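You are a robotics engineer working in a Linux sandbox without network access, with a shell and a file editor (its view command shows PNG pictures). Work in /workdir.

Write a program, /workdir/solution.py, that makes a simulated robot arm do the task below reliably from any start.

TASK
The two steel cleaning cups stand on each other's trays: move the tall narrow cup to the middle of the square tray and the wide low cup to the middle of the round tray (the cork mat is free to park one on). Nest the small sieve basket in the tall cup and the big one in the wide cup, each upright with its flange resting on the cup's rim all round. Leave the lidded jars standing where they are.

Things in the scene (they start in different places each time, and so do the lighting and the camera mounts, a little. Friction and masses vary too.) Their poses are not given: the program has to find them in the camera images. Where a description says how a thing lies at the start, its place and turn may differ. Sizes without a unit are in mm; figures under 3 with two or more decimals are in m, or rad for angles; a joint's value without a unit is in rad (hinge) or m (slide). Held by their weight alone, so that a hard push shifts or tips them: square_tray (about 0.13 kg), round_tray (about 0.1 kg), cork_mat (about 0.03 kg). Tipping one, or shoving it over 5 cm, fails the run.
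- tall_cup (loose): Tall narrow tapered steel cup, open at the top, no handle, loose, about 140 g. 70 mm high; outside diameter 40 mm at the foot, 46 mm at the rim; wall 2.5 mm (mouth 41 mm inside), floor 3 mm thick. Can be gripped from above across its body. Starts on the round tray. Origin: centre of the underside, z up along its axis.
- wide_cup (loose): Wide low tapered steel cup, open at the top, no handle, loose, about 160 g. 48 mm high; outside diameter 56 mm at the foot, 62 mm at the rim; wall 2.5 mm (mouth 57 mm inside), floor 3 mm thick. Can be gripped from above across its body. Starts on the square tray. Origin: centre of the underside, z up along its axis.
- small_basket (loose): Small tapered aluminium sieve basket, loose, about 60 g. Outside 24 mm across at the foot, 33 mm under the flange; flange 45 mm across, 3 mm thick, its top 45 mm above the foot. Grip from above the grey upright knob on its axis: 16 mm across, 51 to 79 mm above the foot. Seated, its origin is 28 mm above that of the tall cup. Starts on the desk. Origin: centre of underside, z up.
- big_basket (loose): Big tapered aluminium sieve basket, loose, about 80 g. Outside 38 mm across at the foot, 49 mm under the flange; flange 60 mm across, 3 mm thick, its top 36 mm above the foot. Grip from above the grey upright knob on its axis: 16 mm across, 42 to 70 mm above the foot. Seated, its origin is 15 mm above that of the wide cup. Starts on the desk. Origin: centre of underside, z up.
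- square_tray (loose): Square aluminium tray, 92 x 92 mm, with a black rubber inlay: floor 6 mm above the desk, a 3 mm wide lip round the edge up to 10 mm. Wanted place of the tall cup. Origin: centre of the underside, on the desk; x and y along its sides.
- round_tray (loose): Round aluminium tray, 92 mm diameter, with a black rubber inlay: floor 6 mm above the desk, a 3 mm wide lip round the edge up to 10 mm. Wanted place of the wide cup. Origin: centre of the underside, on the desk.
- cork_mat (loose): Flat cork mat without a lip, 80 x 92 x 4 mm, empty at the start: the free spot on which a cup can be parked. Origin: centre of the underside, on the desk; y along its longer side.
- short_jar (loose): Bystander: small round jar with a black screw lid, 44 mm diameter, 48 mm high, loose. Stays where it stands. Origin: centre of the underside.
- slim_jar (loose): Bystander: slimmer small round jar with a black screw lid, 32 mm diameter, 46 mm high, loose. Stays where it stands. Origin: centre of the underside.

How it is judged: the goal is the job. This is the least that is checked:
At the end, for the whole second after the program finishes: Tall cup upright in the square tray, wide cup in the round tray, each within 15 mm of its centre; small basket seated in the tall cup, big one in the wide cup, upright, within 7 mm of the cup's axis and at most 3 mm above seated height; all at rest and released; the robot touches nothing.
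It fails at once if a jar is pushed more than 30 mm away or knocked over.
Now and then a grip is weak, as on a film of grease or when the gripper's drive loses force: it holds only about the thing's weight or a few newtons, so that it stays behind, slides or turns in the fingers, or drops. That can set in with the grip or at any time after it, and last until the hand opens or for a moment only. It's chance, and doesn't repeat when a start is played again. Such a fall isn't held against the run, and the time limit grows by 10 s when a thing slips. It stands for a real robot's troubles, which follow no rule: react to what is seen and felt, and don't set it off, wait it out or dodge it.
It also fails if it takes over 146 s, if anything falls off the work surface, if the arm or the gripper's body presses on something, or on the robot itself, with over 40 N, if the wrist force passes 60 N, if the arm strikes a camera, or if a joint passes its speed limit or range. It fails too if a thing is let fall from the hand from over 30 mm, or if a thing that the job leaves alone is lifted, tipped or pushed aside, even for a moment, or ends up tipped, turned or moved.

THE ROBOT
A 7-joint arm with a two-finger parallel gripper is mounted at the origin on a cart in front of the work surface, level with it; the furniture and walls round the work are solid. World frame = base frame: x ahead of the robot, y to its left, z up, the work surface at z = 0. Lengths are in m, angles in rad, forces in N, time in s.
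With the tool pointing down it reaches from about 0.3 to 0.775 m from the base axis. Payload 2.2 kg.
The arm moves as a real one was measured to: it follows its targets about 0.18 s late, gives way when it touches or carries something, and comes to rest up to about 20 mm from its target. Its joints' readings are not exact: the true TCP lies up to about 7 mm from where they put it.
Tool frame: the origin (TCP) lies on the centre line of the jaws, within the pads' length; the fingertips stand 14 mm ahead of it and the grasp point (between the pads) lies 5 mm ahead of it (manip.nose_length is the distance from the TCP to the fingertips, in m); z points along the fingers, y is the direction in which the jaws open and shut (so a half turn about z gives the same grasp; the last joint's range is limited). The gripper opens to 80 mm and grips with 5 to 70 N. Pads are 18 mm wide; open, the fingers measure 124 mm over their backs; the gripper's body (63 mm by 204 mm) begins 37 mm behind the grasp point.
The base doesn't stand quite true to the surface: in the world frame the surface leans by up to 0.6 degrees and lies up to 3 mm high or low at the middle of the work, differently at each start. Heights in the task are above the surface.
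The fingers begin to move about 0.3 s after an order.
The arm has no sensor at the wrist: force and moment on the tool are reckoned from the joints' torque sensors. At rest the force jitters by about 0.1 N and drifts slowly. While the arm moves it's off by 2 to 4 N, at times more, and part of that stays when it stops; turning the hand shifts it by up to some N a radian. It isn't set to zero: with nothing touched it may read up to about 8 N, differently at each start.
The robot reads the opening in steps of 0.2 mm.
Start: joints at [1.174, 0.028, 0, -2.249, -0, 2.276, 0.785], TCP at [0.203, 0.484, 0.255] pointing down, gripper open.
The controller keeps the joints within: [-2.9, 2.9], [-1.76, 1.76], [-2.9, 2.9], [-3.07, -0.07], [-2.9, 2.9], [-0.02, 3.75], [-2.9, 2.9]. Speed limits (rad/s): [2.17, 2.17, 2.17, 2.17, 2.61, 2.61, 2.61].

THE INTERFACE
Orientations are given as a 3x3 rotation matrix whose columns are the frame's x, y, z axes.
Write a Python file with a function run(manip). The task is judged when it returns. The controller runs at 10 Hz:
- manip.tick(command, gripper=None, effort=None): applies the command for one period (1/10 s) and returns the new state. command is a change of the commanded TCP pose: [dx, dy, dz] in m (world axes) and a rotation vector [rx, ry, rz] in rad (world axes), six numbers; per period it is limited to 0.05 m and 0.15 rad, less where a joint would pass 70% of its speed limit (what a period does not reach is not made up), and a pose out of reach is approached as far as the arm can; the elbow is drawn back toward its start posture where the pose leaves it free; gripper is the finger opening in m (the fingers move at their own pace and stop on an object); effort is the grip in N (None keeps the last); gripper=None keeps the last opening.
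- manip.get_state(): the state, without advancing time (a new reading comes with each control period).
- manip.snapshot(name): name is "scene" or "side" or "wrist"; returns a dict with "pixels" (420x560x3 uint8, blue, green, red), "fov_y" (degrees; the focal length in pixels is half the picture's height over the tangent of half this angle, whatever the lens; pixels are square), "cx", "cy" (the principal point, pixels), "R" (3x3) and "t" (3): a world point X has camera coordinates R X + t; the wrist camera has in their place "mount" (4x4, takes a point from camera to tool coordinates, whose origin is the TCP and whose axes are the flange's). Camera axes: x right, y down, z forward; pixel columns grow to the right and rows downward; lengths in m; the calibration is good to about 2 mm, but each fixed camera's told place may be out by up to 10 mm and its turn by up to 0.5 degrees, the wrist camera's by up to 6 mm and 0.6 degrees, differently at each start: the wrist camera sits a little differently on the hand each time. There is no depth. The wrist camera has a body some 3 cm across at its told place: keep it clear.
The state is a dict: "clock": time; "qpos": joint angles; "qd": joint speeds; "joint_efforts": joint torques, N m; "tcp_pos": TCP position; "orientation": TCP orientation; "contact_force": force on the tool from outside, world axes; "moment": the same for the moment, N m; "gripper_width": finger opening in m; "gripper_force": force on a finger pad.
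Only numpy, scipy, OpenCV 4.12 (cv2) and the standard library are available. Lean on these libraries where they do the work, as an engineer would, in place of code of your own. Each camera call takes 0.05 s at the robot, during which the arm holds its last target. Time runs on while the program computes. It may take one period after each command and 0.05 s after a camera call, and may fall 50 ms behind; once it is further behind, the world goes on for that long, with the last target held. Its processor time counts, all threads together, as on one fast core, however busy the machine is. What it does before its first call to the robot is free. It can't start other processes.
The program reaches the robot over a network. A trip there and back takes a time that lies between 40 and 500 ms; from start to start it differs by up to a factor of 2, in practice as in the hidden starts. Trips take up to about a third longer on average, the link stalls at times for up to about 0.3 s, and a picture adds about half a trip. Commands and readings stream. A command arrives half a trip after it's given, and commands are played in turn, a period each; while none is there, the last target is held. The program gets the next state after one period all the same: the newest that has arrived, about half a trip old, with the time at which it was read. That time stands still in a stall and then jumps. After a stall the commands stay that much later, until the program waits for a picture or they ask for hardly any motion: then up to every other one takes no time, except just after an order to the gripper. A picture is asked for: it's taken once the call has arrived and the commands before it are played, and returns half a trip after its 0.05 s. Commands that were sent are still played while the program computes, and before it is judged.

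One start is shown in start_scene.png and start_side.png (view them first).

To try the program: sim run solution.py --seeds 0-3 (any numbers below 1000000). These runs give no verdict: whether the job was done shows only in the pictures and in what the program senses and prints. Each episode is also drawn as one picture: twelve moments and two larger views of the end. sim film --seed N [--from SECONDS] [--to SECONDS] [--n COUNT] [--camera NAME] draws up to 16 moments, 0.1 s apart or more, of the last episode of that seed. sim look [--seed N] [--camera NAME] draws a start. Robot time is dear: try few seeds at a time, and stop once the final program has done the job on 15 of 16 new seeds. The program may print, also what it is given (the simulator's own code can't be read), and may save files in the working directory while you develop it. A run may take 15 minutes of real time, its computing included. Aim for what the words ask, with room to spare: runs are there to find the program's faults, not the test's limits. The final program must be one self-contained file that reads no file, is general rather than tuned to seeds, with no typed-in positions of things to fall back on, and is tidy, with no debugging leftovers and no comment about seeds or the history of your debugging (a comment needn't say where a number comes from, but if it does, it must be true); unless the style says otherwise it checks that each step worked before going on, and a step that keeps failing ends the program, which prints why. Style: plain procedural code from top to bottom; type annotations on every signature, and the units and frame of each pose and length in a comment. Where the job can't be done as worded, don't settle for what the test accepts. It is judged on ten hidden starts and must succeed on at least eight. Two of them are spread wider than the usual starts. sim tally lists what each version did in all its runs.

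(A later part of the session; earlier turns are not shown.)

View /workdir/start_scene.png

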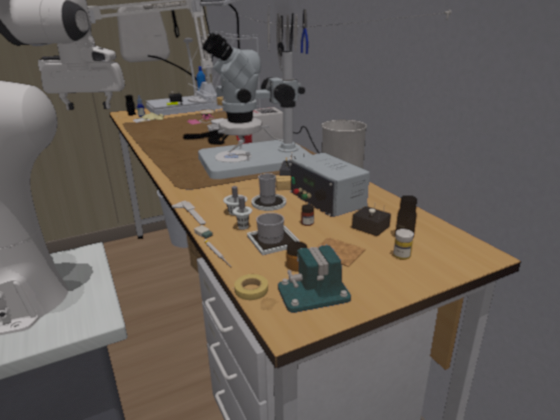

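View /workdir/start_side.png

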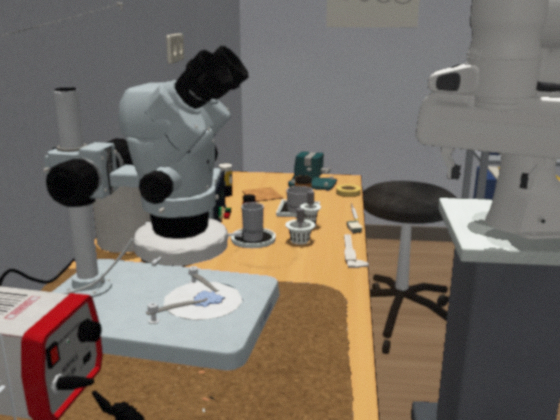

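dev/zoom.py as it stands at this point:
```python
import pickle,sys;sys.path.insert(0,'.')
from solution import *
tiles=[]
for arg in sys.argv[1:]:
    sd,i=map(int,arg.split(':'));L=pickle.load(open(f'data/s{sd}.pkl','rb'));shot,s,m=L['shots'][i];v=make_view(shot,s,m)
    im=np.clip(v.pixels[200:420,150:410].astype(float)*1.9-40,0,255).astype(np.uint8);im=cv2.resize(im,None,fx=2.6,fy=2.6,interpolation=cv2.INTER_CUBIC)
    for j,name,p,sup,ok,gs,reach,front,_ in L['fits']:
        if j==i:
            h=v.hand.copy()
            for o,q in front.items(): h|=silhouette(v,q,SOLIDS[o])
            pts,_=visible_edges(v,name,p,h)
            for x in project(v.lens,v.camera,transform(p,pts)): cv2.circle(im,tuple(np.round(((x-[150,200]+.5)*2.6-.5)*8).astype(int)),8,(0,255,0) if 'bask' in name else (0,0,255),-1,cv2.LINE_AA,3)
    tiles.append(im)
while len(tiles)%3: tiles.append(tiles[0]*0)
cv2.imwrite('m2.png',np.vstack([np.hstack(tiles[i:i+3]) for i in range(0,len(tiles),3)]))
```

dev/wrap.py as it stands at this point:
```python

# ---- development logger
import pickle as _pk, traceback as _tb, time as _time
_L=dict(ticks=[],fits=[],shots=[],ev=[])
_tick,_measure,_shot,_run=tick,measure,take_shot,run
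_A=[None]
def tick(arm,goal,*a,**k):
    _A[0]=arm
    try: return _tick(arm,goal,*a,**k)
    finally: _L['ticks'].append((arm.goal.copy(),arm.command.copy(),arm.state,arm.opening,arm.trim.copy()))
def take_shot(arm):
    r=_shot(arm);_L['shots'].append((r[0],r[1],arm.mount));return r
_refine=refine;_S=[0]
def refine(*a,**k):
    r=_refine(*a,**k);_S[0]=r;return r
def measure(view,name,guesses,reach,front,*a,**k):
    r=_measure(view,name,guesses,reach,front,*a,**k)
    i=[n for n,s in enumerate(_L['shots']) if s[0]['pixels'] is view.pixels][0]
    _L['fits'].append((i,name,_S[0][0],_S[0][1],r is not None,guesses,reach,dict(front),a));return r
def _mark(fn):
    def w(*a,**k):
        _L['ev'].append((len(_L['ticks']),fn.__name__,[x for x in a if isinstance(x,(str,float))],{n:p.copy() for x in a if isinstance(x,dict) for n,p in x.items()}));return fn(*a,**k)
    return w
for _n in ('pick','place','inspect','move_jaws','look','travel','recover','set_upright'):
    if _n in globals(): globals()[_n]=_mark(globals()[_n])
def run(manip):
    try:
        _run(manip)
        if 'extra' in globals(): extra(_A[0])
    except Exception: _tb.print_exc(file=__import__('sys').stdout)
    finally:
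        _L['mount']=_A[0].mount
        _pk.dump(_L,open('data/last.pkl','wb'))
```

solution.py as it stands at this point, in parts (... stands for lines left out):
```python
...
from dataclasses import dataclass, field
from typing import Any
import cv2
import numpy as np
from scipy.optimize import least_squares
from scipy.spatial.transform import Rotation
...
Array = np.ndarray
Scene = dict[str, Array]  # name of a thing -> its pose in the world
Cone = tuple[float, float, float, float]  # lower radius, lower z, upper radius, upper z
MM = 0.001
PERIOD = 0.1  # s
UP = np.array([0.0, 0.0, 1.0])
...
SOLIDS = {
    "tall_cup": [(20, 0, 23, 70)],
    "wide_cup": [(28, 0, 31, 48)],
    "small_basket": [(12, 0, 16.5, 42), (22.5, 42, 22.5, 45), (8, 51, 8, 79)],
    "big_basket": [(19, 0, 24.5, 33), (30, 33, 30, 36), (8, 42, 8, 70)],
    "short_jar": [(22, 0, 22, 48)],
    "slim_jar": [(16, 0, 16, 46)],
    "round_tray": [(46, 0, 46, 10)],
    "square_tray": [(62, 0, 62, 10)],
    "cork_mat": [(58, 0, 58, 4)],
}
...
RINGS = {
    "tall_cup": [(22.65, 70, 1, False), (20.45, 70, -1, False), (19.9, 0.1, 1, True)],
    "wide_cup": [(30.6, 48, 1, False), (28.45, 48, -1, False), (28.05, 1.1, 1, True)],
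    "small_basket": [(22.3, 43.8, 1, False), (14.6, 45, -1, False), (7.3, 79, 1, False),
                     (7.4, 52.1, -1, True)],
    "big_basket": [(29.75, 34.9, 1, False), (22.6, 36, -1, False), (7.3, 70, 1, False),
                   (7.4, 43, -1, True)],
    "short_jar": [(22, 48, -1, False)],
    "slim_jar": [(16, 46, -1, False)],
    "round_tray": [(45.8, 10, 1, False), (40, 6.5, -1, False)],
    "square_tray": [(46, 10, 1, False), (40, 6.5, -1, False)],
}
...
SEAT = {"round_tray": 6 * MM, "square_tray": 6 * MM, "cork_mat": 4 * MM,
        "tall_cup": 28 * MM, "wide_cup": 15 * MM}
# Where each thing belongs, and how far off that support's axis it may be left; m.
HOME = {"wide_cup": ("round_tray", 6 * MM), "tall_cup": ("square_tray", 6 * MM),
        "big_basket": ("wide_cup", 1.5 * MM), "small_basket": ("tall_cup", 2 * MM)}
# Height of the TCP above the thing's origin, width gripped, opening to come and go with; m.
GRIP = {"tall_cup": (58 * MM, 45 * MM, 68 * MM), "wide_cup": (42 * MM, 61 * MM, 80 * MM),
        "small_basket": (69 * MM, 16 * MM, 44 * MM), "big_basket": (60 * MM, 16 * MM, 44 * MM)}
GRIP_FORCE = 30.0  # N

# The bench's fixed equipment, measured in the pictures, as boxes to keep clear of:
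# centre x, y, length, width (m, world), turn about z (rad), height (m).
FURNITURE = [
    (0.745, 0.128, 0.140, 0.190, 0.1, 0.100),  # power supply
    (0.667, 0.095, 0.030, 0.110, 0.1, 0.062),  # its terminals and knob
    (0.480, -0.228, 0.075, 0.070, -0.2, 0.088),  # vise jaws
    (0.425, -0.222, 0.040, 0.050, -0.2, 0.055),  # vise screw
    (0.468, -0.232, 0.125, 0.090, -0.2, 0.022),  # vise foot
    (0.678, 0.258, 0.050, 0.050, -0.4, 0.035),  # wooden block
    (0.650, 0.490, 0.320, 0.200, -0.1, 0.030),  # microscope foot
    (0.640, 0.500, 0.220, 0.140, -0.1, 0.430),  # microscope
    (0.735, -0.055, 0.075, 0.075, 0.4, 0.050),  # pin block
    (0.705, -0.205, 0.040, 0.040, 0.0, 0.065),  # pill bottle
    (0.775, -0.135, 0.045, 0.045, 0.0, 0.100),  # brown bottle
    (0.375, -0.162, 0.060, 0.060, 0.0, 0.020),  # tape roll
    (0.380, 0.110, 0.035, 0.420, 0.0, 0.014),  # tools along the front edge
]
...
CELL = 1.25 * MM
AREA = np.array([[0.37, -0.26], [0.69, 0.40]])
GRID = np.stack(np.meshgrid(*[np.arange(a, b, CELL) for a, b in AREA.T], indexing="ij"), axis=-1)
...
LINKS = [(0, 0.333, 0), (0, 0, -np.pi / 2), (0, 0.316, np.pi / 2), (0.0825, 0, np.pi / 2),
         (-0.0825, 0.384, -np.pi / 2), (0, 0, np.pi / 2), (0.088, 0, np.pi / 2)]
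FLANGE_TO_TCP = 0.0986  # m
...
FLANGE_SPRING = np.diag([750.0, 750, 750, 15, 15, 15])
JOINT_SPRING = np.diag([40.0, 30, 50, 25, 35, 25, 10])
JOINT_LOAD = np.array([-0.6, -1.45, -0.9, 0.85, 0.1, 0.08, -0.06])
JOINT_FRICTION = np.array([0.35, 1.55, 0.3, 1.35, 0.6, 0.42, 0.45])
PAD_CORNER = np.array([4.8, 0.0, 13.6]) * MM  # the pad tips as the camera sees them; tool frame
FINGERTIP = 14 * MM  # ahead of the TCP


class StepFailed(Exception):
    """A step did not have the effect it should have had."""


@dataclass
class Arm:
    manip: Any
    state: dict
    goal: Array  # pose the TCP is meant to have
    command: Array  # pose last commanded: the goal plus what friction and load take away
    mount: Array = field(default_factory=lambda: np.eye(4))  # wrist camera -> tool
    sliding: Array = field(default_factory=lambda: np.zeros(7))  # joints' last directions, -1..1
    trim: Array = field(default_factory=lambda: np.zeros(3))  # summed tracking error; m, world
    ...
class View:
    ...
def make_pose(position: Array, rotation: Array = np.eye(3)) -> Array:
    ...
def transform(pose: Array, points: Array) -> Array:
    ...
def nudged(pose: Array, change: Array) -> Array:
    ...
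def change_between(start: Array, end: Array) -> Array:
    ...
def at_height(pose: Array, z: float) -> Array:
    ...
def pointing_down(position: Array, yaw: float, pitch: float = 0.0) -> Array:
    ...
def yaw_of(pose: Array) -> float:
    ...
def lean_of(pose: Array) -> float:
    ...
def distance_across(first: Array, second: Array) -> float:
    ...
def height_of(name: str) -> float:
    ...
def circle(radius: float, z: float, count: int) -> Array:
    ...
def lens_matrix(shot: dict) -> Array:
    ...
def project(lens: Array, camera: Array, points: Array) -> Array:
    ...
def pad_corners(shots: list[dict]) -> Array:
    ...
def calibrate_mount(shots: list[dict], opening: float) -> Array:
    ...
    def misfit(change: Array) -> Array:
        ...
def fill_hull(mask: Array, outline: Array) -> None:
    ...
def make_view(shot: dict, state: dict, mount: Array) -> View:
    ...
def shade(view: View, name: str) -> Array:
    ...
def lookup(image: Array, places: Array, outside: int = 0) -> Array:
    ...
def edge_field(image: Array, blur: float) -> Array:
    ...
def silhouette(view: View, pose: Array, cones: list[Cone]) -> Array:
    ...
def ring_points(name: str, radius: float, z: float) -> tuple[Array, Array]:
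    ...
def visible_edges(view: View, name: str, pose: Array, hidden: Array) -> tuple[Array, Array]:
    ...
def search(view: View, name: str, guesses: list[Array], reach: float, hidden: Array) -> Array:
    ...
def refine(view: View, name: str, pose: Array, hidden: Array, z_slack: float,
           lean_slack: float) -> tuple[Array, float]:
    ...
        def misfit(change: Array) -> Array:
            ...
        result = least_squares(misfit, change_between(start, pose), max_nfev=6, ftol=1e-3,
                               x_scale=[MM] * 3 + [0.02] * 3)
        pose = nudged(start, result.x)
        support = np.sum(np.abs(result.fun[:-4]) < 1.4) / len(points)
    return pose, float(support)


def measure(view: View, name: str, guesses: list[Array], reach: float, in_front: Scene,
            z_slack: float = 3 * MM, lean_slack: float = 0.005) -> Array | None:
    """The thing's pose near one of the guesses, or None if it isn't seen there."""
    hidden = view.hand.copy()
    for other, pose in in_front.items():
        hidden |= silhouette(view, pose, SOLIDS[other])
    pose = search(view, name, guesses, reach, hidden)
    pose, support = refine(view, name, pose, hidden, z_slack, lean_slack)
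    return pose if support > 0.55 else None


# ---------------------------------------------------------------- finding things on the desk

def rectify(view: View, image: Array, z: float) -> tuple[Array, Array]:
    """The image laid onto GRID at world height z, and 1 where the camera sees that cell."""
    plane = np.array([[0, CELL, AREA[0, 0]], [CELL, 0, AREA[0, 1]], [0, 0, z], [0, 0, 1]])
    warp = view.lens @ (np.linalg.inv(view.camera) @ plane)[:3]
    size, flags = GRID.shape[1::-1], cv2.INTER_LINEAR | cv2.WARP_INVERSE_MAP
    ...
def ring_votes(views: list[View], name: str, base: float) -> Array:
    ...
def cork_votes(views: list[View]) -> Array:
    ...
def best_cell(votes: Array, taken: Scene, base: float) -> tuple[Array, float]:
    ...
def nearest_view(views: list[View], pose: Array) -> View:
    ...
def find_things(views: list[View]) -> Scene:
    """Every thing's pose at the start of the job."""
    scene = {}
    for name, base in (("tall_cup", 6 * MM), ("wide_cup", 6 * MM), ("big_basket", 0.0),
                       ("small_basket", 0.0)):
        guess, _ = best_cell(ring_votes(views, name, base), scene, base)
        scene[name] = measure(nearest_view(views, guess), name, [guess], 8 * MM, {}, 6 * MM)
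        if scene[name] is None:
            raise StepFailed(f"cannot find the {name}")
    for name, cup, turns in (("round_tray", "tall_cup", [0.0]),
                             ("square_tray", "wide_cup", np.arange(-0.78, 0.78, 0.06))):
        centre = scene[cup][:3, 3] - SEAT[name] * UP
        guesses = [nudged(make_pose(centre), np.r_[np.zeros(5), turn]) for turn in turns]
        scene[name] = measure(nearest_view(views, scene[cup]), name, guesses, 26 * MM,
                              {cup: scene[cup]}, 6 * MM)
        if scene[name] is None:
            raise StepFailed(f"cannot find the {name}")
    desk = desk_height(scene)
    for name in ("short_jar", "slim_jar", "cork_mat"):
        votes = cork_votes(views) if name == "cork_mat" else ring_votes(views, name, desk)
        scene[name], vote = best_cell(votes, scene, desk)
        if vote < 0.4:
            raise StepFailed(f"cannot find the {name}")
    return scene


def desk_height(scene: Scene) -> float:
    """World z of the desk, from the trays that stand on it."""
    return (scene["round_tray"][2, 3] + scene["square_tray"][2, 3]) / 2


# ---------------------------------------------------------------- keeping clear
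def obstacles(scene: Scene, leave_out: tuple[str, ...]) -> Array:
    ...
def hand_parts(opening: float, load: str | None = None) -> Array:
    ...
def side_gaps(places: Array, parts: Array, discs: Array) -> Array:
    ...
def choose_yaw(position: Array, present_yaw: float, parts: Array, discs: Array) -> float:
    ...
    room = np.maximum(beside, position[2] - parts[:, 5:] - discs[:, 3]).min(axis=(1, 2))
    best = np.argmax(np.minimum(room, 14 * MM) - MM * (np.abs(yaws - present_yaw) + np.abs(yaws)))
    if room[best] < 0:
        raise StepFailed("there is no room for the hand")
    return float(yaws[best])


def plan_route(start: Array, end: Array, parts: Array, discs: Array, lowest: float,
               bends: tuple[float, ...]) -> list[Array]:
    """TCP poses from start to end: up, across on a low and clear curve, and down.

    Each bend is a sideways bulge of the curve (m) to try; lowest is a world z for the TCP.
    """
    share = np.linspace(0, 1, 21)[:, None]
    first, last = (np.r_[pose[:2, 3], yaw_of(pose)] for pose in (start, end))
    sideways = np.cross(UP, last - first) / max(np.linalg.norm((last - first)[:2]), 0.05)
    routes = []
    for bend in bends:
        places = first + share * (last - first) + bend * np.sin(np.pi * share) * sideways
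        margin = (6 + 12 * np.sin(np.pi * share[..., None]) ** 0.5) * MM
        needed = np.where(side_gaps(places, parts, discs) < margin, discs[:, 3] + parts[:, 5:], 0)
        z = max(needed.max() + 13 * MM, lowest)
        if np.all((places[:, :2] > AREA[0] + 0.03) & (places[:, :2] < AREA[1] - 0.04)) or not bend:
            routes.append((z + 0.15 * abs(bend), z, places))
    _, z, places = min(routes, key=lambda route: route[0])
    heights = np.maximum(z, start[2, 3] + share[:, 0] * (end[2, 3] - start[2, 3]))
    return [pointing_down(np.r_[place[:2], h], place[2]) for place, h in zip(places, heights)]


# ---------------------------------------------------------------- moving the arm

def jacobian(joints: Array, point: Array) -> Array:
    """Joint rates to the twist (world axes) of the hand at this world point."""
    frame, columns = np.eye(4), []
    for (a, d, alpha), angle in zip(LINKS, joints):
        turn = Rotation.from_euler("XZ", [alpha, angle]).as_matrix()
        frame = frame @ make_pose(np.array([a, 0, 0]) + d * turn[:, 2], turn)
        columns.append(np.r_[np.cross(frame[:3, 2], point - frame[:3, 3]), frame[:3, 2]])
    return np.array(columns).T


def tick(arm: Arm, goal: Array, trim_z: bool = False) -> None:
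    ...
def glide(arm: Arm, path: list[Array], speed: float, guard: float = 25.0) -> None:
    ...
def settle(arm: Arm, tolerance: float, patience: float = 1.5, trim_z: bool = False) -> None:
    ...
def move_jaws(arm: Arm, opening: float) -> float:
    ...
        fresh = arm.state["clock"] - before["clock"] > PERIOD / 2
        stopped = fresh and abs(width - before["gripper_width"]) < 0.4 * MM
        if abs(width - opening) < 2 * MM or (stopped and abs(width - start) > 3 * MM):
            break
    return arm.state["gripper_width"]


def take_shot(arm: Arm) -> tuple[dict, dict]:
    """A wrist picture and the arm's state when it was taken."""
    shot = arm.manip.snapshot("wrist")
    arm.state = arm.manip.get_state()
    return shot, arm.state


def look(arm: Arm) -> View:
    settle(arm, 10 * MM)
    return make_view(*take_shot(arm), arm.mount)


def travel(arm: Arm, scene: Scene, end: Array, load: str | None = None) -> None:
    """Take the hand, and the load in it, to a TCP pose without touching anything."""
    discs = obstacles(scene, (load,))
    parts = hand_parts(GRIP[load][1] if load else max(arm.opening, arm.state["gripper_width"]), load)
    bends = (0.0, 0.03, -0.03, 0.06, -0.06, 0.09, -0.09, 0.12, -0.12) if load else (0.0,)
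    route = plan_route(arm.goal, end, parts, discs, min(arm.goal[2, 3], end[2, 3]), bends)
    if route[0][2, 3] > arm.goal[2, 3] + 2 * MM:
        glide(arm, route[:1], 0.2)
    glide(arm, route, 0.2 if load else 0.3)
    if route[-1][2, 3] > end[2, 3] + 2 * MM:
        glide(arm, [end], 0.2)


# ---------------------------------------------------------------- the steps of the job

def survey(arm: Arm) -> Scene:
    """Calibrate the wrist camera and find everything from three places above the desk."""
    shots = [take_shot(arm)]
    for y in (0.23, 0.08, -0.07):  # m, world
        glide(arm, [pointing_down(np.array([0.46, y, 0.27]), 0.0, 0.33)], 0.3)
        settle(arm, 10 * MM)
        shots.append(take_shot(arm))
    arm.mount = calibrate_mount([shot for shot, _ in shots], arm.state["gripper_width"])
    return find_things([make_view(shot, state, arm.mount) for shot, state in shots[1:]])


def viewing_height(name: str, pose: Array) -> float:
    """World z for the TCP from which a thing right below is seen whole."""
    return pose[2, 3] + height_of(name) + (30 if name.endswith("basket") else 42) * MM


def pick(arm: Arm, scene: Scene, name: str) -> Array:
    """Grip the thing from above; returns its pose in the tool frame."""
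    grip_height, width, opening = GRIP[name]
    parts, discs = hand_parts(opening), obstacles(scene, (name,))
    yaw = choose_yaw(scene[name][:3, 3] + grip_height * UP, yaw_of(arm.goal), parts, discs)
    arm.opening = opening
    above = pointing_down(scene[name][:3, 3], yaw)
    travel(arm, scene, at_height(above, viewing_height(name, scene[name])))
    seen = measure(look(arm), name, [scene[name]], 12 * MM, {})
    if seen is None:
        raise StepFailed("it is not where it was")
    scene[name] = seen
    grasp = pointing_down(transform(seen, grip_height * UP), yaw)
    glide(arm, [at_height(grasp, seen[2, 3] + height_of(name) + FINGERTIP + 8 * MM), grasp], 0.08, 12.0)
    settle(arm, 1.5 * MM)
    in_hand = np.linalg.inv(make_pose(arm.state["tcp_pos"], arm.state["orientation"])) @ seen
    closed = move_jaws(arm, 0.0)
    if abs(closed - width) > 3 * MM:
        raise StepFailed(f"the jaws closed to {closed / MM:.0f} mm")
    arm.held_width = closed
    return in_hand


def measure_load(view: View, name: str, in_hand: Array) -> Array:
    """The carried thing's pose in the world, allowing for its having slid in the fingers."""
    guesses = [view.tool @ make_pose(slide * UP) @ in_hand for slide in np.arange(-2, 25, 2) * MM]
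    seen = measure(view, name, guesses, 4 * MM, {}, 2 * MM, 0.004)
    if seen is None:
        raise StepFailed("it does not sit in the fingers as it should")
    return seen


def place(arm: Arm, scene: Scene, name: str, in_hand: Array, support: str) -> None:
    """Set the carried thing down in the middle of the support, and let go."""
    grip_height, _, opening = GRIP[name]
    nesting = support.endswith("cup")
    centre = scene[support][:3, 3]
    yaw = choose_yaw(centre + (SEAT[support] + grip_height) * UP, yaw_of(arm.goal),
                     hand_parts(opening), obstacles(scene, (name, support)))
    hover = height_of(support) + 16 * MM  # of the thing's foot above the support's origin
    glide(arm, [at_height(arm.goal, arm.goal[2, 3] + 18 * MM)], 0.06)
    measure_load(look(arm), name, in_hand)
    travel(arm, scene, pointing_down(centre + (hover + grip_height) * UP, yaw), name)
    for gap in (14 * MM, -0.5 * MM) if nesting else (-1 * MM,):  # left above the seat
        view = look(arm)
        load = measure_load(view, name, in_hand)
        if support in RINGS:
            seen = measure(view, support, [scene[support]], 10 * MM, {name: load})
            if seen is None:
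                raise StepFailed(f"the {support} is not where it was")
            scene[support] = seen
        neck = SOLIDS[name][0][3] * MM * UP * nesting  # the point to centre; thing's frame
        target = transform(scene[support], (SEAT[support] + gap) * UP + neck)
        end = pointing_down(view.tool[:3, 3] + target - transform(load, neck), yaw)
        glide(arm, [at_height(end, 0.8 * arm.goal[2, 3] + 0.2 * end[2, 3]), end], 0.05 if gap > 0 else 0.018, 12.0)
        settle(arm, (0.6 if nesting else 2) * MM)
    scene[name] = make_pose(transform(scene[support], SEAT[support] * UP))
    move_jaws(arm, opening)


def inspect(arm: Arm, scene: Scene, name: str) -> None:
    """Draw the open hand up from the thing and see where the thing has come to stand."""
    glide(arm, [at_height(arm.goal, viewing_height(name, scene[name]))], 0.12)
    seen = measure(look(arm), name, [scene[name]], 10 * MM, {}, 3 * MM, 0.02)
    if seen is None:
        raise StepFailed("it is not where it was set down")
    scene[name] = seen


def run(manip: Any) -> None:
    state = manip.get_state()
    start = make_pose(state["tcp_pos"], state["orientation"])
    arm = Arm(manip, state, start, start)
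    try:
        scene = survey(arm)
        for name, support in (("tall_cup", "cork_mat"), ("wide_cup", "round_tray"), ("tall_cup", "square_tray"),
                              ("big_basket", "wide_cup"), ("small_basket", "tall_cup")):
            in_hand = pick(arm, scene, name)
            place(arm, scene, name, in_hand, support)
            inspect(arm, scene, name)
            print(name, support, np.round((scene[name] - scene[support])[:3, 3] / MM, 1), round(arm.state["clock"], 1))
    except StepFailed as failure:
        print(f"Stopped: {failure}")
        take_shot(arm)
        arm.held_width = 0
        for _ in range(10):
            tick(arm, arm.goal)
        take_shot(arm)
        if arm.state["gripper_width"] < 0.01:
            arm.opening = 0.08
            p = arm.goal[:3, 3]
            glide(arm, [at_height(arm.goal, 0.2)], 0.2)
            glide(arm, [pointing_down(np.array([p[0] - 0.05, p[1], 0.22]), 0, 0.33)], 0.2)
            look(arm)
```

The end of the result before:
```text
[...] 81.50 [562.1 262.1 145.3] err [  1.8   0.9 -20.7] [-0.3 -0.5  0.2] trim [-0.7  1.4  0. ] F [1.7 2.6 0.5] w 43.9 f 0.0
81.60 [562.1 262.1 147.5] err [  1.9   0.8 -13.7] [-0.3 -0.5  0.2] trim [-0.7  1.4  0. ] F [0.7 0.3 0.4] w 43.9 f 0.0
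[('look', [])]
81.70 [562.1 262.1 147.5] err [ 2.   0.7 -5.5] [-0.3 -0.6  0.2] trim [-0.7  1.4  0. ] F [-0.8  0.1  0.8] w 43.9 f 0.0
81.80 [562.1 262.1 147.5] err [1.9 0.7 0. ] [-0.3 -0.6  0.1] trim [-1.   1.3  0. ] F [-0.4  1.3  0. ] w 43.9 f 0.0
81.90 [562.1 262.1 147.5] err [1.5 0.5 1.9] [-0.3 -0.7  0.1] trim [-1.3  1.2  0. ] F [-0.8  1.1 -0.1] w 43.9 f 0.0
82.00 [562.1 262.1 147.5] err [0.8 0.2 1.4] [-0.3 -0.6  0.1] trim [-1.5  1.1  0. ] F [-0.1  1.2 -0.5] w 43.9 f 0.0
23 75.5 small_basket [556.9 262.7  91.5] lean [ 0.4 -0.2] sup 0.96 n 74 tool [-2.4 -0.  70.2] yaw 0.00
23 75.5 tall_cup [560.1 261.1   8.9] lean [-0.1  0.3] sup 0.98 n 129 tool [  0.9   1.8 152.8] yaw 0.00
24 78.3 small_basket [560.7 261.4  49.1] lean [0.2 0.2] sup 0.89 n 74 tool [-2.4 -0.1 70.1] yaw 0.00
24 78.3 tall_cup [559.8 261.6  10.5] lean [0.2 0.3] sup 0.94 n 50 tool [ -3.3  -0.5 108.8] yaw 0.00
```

```bash
cd /workdir; python3 - <<'E'
s=open('solution.py').read()
def rep(a,b):
    global s
    assert s.count(a)==1,(s.count(a),a); s=s.replace(a,b)
def between(a,b,new):
    global s
    i=s.index(a);j=s.index(b,i) if b else len(s);s=s[:i]+new+s[j:]
rep('''GRIP_FORCE = 30.0  # N
''','''GRIP_FORCE = 30.0  # N
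TRIES = 4  # failures after which the moving of one thing is given up
TIME_LIMIT = 146.0  # s
MOVE_TIME = 19.0  # s to allow for moving one thing
''')
rep('''    """A step did not have the effect it should have had."""
''','''    """A step did not have the effect it should have had."""


class Touched(StepFailed):
    """The hand, or the thing in it, was stopped by something."""
''')
between('def measure(view','# ---------------------------------------------------------------- finding','''def covered_by(view: View, things: Scene) -> Array:
    """1 where a finger or one of these things covers the picture."""
    masks = [silhouette(view, pose, SOLIDS[name]) for name, pose in things.items()]
    return np.bitwise_or.reduce([view.hand, *masks])


def measure(view: View, name: str, guesses: list[Array], reach: float, hidden: Array,
            z_slack: float = 3 * MM, lean_slack: float = 0.005) -> Array | None:
    """The thing's pose within reach (m) of one of the guesses, or None if it isn't there."""
    pose = search(view, name, guesses, reach, hidden)
    pose, support = refine(view, name, pose, hidden, z_slack, lean_slack)
    return pose if support > 0.6 else None


''')
rep('''        scene[name] = measure(nearest_view(views, guess), name, [guess], 8 * MM, {}, 6 * MM)
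''','''        view = nearest_view(views, guess)
        scene[name] = measure(view, name, [guess], 8 * MM, view.hand, 6 * MM)
''')
rep('''        scene[name] = measure(nearest_view(views, scene[cup]), name, guesses, 26 * MM,
                              {cup: scene[cup]}, 6 * MM)
''','''        view = nearest_view(views, scene[cup])
        hidden = covered_by(view, {cup: scene[cup]})
        scene[name] = measure(view, name, guesses, 26 * MM, hidden, 6 * MM)
''')
rep('''def desk_height(''','''def find_again(views: list[View], scene: Scene, name: str) -> Array | None:
    """The pose of a cup or basket that has fallen on its foot, be it level or leaning."""
    desk, collar = desk_height(scene), SOLIDS[name][0][3] * MM * UP
    bases = [desk + z * MM for z in ((3,) if name.endswith("cup") else (3, 21, 34, 60))]
    guess, vote = max((best_cell(ring_votes(views, name, base), {}, base) for base in bases),
                      key=lambda found: found[1])
    if vote < 0.25:
        return None
    turns = [np.zeros(3)] + [lean * np.array([np.cos(way), np.sin(way), 0])
                             for lean in (0.15, 0.3) for way in np.arange(8) * np.pi / 4]
    guesses = [nudged(guess @ make_pose(collar), np.r_[0, 0, 0, turn]) @ make_pose(-collar)
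               for turn in turns]
    view = nearest_view(views, guess)
    return measure(view, name, guesses, 8 * MM, view.hand, 8 * MM, 0.05)


def desk_height(''')
between('def plan_route','# ---------------------------------------------------------------- moving','''def plan_route(start: Array, end: Array, parts: Array, discs: Array,
               bends: list[float]) -> list[Array]:
    """TCP poses from above start to above end that clear everything and stay low.

    Each bend is a sideways bulge of the way (m) to try.
    """
    share = np.linspace(0, 1, 21)
    hump = np.sin(np.pi * share)
    first, last = (np.r_[pose[:2, 3], yaw_of(pose)] for pose in (start, end))
    length = max(distance_across(start, end), 0.05)
    sideways = np.cross(UP, last - first) / length
    margin = (6 + 12 * np.sqrt(hump))[:, None, None] * MM
    ramp = 1.2 * length * np.abs(share[:, None] - share)  # m the hand may sink between places
    routes = []
    for bend in bends:
        places = first + np.outer(share, last - first) + bend * np.outer(hump, sideways)
        if bend and np.any((places[:, :2] < AREA[0] + 0.03) | (places[:, :2] > AREA[1] - 0.04)):
            continue
        near = side_gaps(places, parts, discs) < margin
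        z = np.where(near, discs[:, 3] + parts[:, 5:] + 15 * MM, 0).max(axis=(1, 2))
        z[[0, -1]] = np.maximum(z[[0, -1]], [start[2, 3], end[2, 3]])
        z = (z - ramp).max(axis=1)
        z = np.minimum(np.maximum.accumulate(z), np.maximum.accumulate(z[::-1])[::-1])
        routes.append((z.mean() + 0.15 * abs(bend), z, places))
    _, heights, places = min(routes, key=lambda route: route[0])
    return [pointing_down(np.r_[place[:2], z], place[2]) for place, z in zip(places, heights)]


''')
between('def tick(','def take_shot','''def tcp_pose(arm: Arm) -> Array:
    return make_pose(arm.state["tcp_pos"], arm.state["orientation"])


def tick(arm: Arm, goal: Array, correct: bool = True) -> None:
    """One period toward the goal, commanding beyond it by what friction will hold back.

    With correct, horizontal error is summed away whenever the goal holds its place.
    """
    position, joints = arm.state["tcp_pos"], arm.state["qpos"]
    arm.trail.append(goal[:3, 3])
    steady = np.ptp(arm.trail[-6:], axis=0) < np.array([1.5, 1.5, 16]) * MM
    error = np.mean(arm.trail[-5:-2] or arm.trail, axis=0) - position  # the arm follows late
    step = 0.13 * np.clip(error, -3 * MM, 3 * MM) * (np.abs(error) > 0.3 * MM)
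    step *= np.array([1, 1, 0]) * (correct and steady.all())
    arm.trim = np.clip(arm.trim + step, -6 * MM, 6 * MM) * (1 if steady[:2].all() else 0.95)
    at_tcp = jacobian(joints, position)
    at_flange = jacobian(joints, position - FLANGE_TO_TCP * arm.state["orientation"][:, 2])
    joint_motion = np.linalg.pinv(at_tcp) @ (change_between(arm.goal, goal) + np.r_[step, 0, 0, 0])
    arm.sliding = np.clip(arm.sliding + joint_motion / 0.001, -1, 1)
    spring = at_flange.T @ FLANGE_SPRING @ at_flange + JOINT_SPRING
    lead = at_tcp @ np.linalg.solve(spring, JOINT_LOAD + JOINT_FRICTION * arm.sliding)
    command = nudged(goal, lead + np.r_[arm.trim, 0, 0, 0])
    arm.state = arm.manip.tick(change_between(arm.command, command), arm.opening, GRIP_FORCE)
    arm.goal, arm.command = goal, command
    if arm.held_width and arm.state["gripper_width"] < arm.held_width - 4 * MM:
        arm.held_width = 0.0
        raise StepFailed("it slipped out of the fingers")


def glide(arm: Arm, path: list[Array], speed: float, guard: float = 20.0) -> None:
    """Follow the TCP poses smoothly at up to speed (m/s); stop at a push of over guard (N)."""
    poses = [arm.goal, *path]
    changes = np.array([change_between(a, b) for a, b in zip(poses, poses[1:])])
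    times = np.maximum(np.linalg.norm(changes[:, :3], axis=1) / speed,
                       np.linalg.norm(changes[:, 3:], axis=1) / 1.2) + 1e-6
    marks = np.r_[0, np.cumsum(times)]
    count = int(np.ceil((1.5 * marks[-1] + 0.15) / PERIOD))
    share = np.arange(1, count + 1) / count
    force, pushes = arm.state["contact_force"], 0
    for moment in marks[-1] * share ** 2 * (3 - 2 * share):
        leg = min(np.searchsorted(marks, moment), len(path)) - 1
        tick(arm, nudged(poses[leg], changes[leg] * (moment - marks[leg]) / times[leg]))
        pushes = pushes + 1 if np.linalg.norm(arm.state["contact_force"] - force) > guard else 0
        if pushes == 2:
            stop = tcp_pose(arm)
            for part in (1 / 3, 1 / 2, 1):
                tick(arm, nudged(arm.goal, part * change_between(arm.goal, stop)))
            raise Touched("the hand ran into something")


def settle(arm: Arm, tolerance: float) -> None:
    """Hold the goal, for 2 s at most, until the TCP rests within tolerance (m) beside it."""
    for count in range(20):
        before = arm.state
        tick(arm, arm.goal)
        passed = arm.state["clock"] - before["clock"]
        resting = np.linalg.norm(arm.state["tcp_pos"] - before["tcp_pos"]) < 5 * MM * passed
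        if count >= 3 and resting and distance_across(tcp_pose(arm), arm.goal) < tolerance:
            return


def move_jaws(arm: Arm, opening: float) -> float:
    """Open or close the jaws and wait until they have stopped; returns their opening (m)."""
    arm.opening, arm.held_width = opening, 0.0
    start = arm.state["gripper_width"]
    for _ in range(20):
        before = arm.state
        tick(arm, arm.goal, correct=False)
        width = arm.state["gripper_width"]
        fresh = arm.state["clock"] - before["clock"] > PERIOD / 2
        stopped = fresh and abs(width - before["gripper_width"]) < 0.4 * MM
        if abs(width - opening) < 2 * MM or (stopped and abs(width - start) > 3 * MM):
            break
    return arm.state["gripper_width"]


''')
between('def travel(',None,'''def travel(arm: Arm, scene: Scene, end: Array, load: str | None = None) -> None:
    """Take the hand, and the load in it, to a TCP pose without touching anything."""
    parts = hand_parts(max(arm.opening, arm.state["gripper_width"]), load)
    bends = [0.03 * step for step in range(-4, 5)] if load else [0.0]
    route = plan_route(arm.goal, end, parts, obstacles(scene, (load,)), bends)
    speed = 0.16 if load else 0.3  # m/s
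    if route[0][2, 3] > arm.goal[2, 3] + 2 * MM:
        glide(arm, route[:1], speed)
    glide(arm, route, speed)
    if route[-1][2, 3] > end[2, 3] + 2 * MM:
        glide(arm, [end], 0.12)


def lower(arm: Arm, end: Array, speed: float) -> None:
    """Line up above the TCP pose on the first part of the way down, then sink straight to it."""
    glide(arm, [at_height(end, 0.75 * arm.goal[2, 3] + 0.25 * end[2, 3]), end], speed, 11.0)


# ---------------------------------------------------------------- the steps of the job

def overview(x: float, y: float) -> Array:
    """The TCP pose from which the camera looks down on the desk around this world x, y."""
    return pointing_down(np.array([x - 0.04, y, 0.28]), 0.0, 0.33)


def sweep(arm: Arm) -> list[tuple[dict, dict]]:
    """Pictures of the whole work area, with the arm's state at each."""
    shots = []
    for y in (0.23, 0.08, -0.07):  # m, world
        glide(arm, [overview(0.52, y)], 0.3)
        settle(arm, 10 * MM)
        shots.append(take_shot(arm))
    return shots


def survey(arm: Arm) -> Scene:
    """Calibrate the wrist camera and find everything."""
    pictures = [take_shot(arm)[0]]
    for attempt in range(TRIES):
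        shots = sweep(arm)
        pictures += [shot for shot, _ in shots]
        try:
            arm.mount = calibrate_mount(pictures, arm.state["gripper_width"])
            return find_things([make_view(shot, state, arm.mount) for shot, state in shots])
        except StepFailed as failure:
            print(f"Survey: {failure}")
    raise StepFailed("the survey keeps failing")


def viewing_height(name: str, pose: Array) -> float:
    """World z for the TCP from which a thing right below is seen whole."""
    return pose[2, 3] + height_of(name) + (30 if name.endswith("basket") else 42) * MM


def in_cup(scene: Scene, name: str) -> bool:
    """Whether this is a basket that sits in its cup, however far off the middle."""
    cup = HOME[name][0]
    return cup.endswith("cup") and offset_from(scene, name, cup) < 7 * MM


def measure_standing(view: View, scene: Scene, name: str) -> None:
    """Bring the pose of a cup or basket below the hand up to date."""
    guess, hidden, z_slack = scene[name], view.hand, 3 * MM
    if in_cup(scene, name):
        # The cup gives the height; its rim is masked, as it could be taken for the flange's.
        cup = HOME[name][0]
        radius, z = SOLIDS[name][1][2:]
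        rim = silhouette(view, scene[cup], [(radius + 3, height_of(cup) / MM) * 2])
        hidden = hidden | (rim > silhouette(view, guess, [(radius - 4, z) * 2, SOLIDS[name][2]]))
        guess, z_slack = at_height(guess, scene[cup][2, 3] + SEAT[cup]), 0.2 * MM
    seen = measure(view, name, [guess], 12 * MM, hidden, z_slack)
    if seen is None:
        raise StepFailed("it is not where it should be")
    scene[name] = seen


def measure_load(view: View, name: str) -> Array:
    """The carried thing's pose in the world, allowing for its having slid or turned."""
    pivot = view.tool @ make_pose(5 * MM * UP)  # the grasp point
    for pitches, lean_slack in (([0.0], 0.004), (np.arange(-0.5, 0.51, 0.1), 0.04)):
        guesses = [pivot @ pointing_down(np.zeros(3), 0.0, pitch)
                   @ make_pose((5 * MM - GRIP[name][0] - slide) * UP)
                   for pitch in pitches for slide in np.arange(-2, 25, 2) * MM]
        seen = measure(view, name, guesses, 5 * MM, view.hand, 2 * MM, lean_slack)
        if seen is not None:
            return seen
    raise StepFailed("it does not sit in the fingers as it should")


def pick(arm: Arm, scene: Scene, name: str) -> None:
    """Grip the thing from above, lift it a little and see that it has come along."""
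    grip_height, width, opening = GRIP[name]
    yaw = choose_yaw(transform(scene[name], grip_height * UP), yaw_of(arm.goal),
                     hand_parts(opening), obstacles(scene, (name,)))
    arm.opening = opening
    above = pointing_down(transform(scene[name], grip_height * UP), yaw)
    travel(arm, scene, at_height(above, viewing_height(name, scene[name])))
    measure_standing(look(arm), scene, name)
    grasp = pointing_down(transform(scene[name], grip_height * UP), yaw)
    lower(arm, grasp, 0.07)
    settle(arm, 1.5 * MM)
    closed = move_jaws(arm, 0.0)
    if abs(closed - width) > 4 * MM:
        raise StepFailed(f"the jaws closed to {closed / MM:.0f} mm")
    arm.held_width = closed
    glide(arm, [at_height(grasp, grasp[2, 3] + 18 * MM)], 0.06)
    view = look(arm)
    if arm.state["gripper_force"] < GRIP_FORCE / 2:
        raise StepFailed("the grip is weak")
    if view.tool[2, 3] - measure_load(view, name)[2, 3] > grip_height + 6 * MM:
        raise StepFailed("it slid in the fingers")


def aim(view: View, scene: Scene, name: str, support: str, gap: float, yaw: float,
        z_slack: float) -> Array:
    """The TCP pose that holds the load upright, gap (m) above its seat on the support."""
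    load = measure_load(view, name)
    if support in RINGS:
        hidden = covered_by(view, {name: load})
        seen = measure(view, support, [scene[support]], 10 * MM, hidden, z_slack, z_slack)
        if seen is None:
            raise StepFailed(f"the {support} is not where it was")
        scene[support] = seen
    neck = SOLIDS[name][0][3] * MM * UP * support.endswith("cup")  # what to centre; thing's frame
    in_hand = np.linalg.inv(view.tool) @ load
    pitch = np.arctan2(in_hand[0, 2], -in_hand[2, 2])
    turn = pointing_down(np.zeros(3), yaw, pitch if abs(pitch) > 0.06 else 0.0)[:3, :3]
    target = transform(scene[support], (SEAT[support] + gap) * UP + neck)
    return make_pose(target - turn @ transform(in_hand, neck), turn)


def place(arm: Arm, scene: Scene, name: str, support: str) -> None:
    """Set the carried thing down in the middle of the support, and let go."""
    grip_height, _, opening = GRIP[name]
    centre = scene[support][:3, 3]
    yaw = choose_yaw(centre + (SEAT[support] + grip_height) * UP, yaw_of(arm.goal),
                     hand_parts(opening), obstacles(scene, (name, support)))
    hover = height_of(support) + 18 * MM + grip_height  # TCP above the support's origin; m
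    travel(arm, scene, pointing_down(centre + hover * UP, yaw), name)
    if support.endswith("cup"):
        lower(arm, aim(look(arm), scene, name, support, 14 * MM, yaw, 3 * MM), 0.05)
        end = aim(look(arm), scene, name, support, 0.0, yaw, 0.1 * MM)
    else:
        end = aim(look(arm), scene, name, support, -1 * MM, yaw, 3 * MM)
    try:
        lower(arm, end, 0.018)
        settle(arm, (0.6 if support.endswith("cup") else 2) * MM)
    except Touched:
        if arm.goal[2, 3] > end[2, 3] + 8 * MM:
            raise
    scene[name] = make_pose(transform(scene[support], SEAT[support] * UP))
    move_jaws(arm, opening)


def inspect(arm: Arm, scene: Scene, name: str) -> None:
    """Draw the open hand up from the thing and see where the thing has come to stand."""
    glide(arm, [at_height(arm.goal, viewing_height(name, scene[name]))], 0.12)
    measure_standing(look(arm), scene, name)


def put_back(arm: Arm, scene: Scene, name: str) -> None:
    """Stand the thing in the hand where it was taken from."""
    grasp = pointing_down(transform(scene[name], GRIP[name][0] * UP), yaw_of(arm.goal))
    if distance_across(arm.goal, grasp) > 10 * MM:
        yaw = choose_yaw(grasp[:3, 3], yaw_of(grasp), hand_parts(GRIP[name][2]),
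                         obstacles(scene, (name,)))
        grasp = pointing_down(grasp[:3, 3], yaw)
        travel(arm, scene, at_height(grasp, grasp[2, 3] + 25 * MM), name)
    lower(arm, grasp, 0.03)
    settle(arm, 3 * MM)


def recover(arm: Arm, scene: Scene, name: str) -> None:
    """Empty the hand after a failed step, rise, and find the thing and its neighbours again."""
    if arm.held_width:
        try:
            put_back(arm, scene, name)
        except StepFailed as failure:
            print(f"Putting the {name} back: {failure}")
    if arm.state["gripper_width"] > 8 * MM:
        move_jaws(arm, GRIP[name][2])
    glide(arm, [at_height(arm.goal, 0.2)], 0.2)
    arm.opening = 0.08
    glide(arm, [overview(min(arm.goal[0, 3], 0.58), min(arm.goal[1, 3], 0.25))], 0.3)
    view = look(arm)
    pose = find_again([view], scene, name)
    if pose is None:
        pose = find_again([make_view(*shot, arm.mount) for shot in sweep(arm)], scene, name)
    if pose is None:
        raise StepFailed(f"the {name} is not standing anywhere")
    scene[name] = pose
    for other in RINGS.keys() - {name}:
        seen = measure(view, other, [scene[other]], 20 * MM, view.hand)
        if seen is not None and distance_across(seen, scene[other]) > 6 * MM:
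            scene[other] = seen


def offset_from(scene: Scene, name: str, support: str) -> float:
    """How far (m) the thing is off the support's axis; infinite if not level on or in it."""
    seat = transform(scene[support], SEAT[support] * UP)
    if abs(scene[name][2, 3] - seat[2]) > 5 * MM or lean_of(scene[name]) > 0.06:
        return np.inf
    return distance_across(scene[name], make_pose(seat))


def next_move(scene: Scene, done: set[str]) -> tuple[str, str] | None:
    """The thing to move next and its support; None when everything is in its place."""
    for name, (support, tolerance) in HOME.items():
        if offset_from(scene, name, support) > (7 * MM if name in done else tolerance):
            if name == "wide_cup" and distance_across(scene["tall_cup"], scene[support]) < 70 * MM:
                return "tall_cup", "cork_mat"
            return name, support
    return None


def run(manip: Any) -> None:
    state = manip.get_state()
    start = make_pose(state["tcp_pos"], state["orientation"])
    arm = Arm(manip, state, start, start)
    tries, done = dict.fromkeys(HOME, 0), set()
    try:
        scene = survey(arm)
        while move := next_move(scene, done):
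            name, support = move
            try:
                pick(arm, scene, name)
                place(arm, scene, name, support)
                inspect(arm, scene, name)
                print(name, support, np.round((scene[name] - scene[support])[:3, 3] / MM, 1), round(arm.state["clock"], 1))
            except StepFailed as failure:
                print(f"Moving the {name} to the {support}: {failure}")
                recover(arm, scene, name)
            if next_move(scene, done) == move:
                tries[name] += 1
            if tries[name] == TRIES:
                raise StepFailed(f"moving the {name} keeps failing")
        print("Done")
    except StepFailed as failure:
        print(f"Stopped: {failure}")
''')
open('solution.py','w').write(s)
for f in ('dev/show.py','dev/zoom.py'):
    t=open(f).read()
    t=t.replace("h=v.hand.copy()","h=front").replace("            for o,q in front.items(): h|=silhouette(v,q,SOLIDS[o])\n","")
    open(f,'w').write(t)
t=open('dev/wrap.py').read().replace("dict(front),a","front,a");open('dev/wrap.py','w').write(t)
E
python3 - <<'E'
import sys;sys.path.insert(0,'/workdir')
from solution import *
# pitch sign check
T=pointing_down(np.array([.5,0,.1]),.3);load=T@pointing_down(np.zeros(3),0,.2);ih=np.linalg.inv(T)@load
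p=np.arctan2(ih[0,2],-ih[2,2]);print(p,(pointing_down(np.zeros(3),.3,p)@ih)[:3,2])
E
```

```text
0.19999999999999998 [-3.66890937e-17  2.46003397e-16  1.00000000e+00]
```

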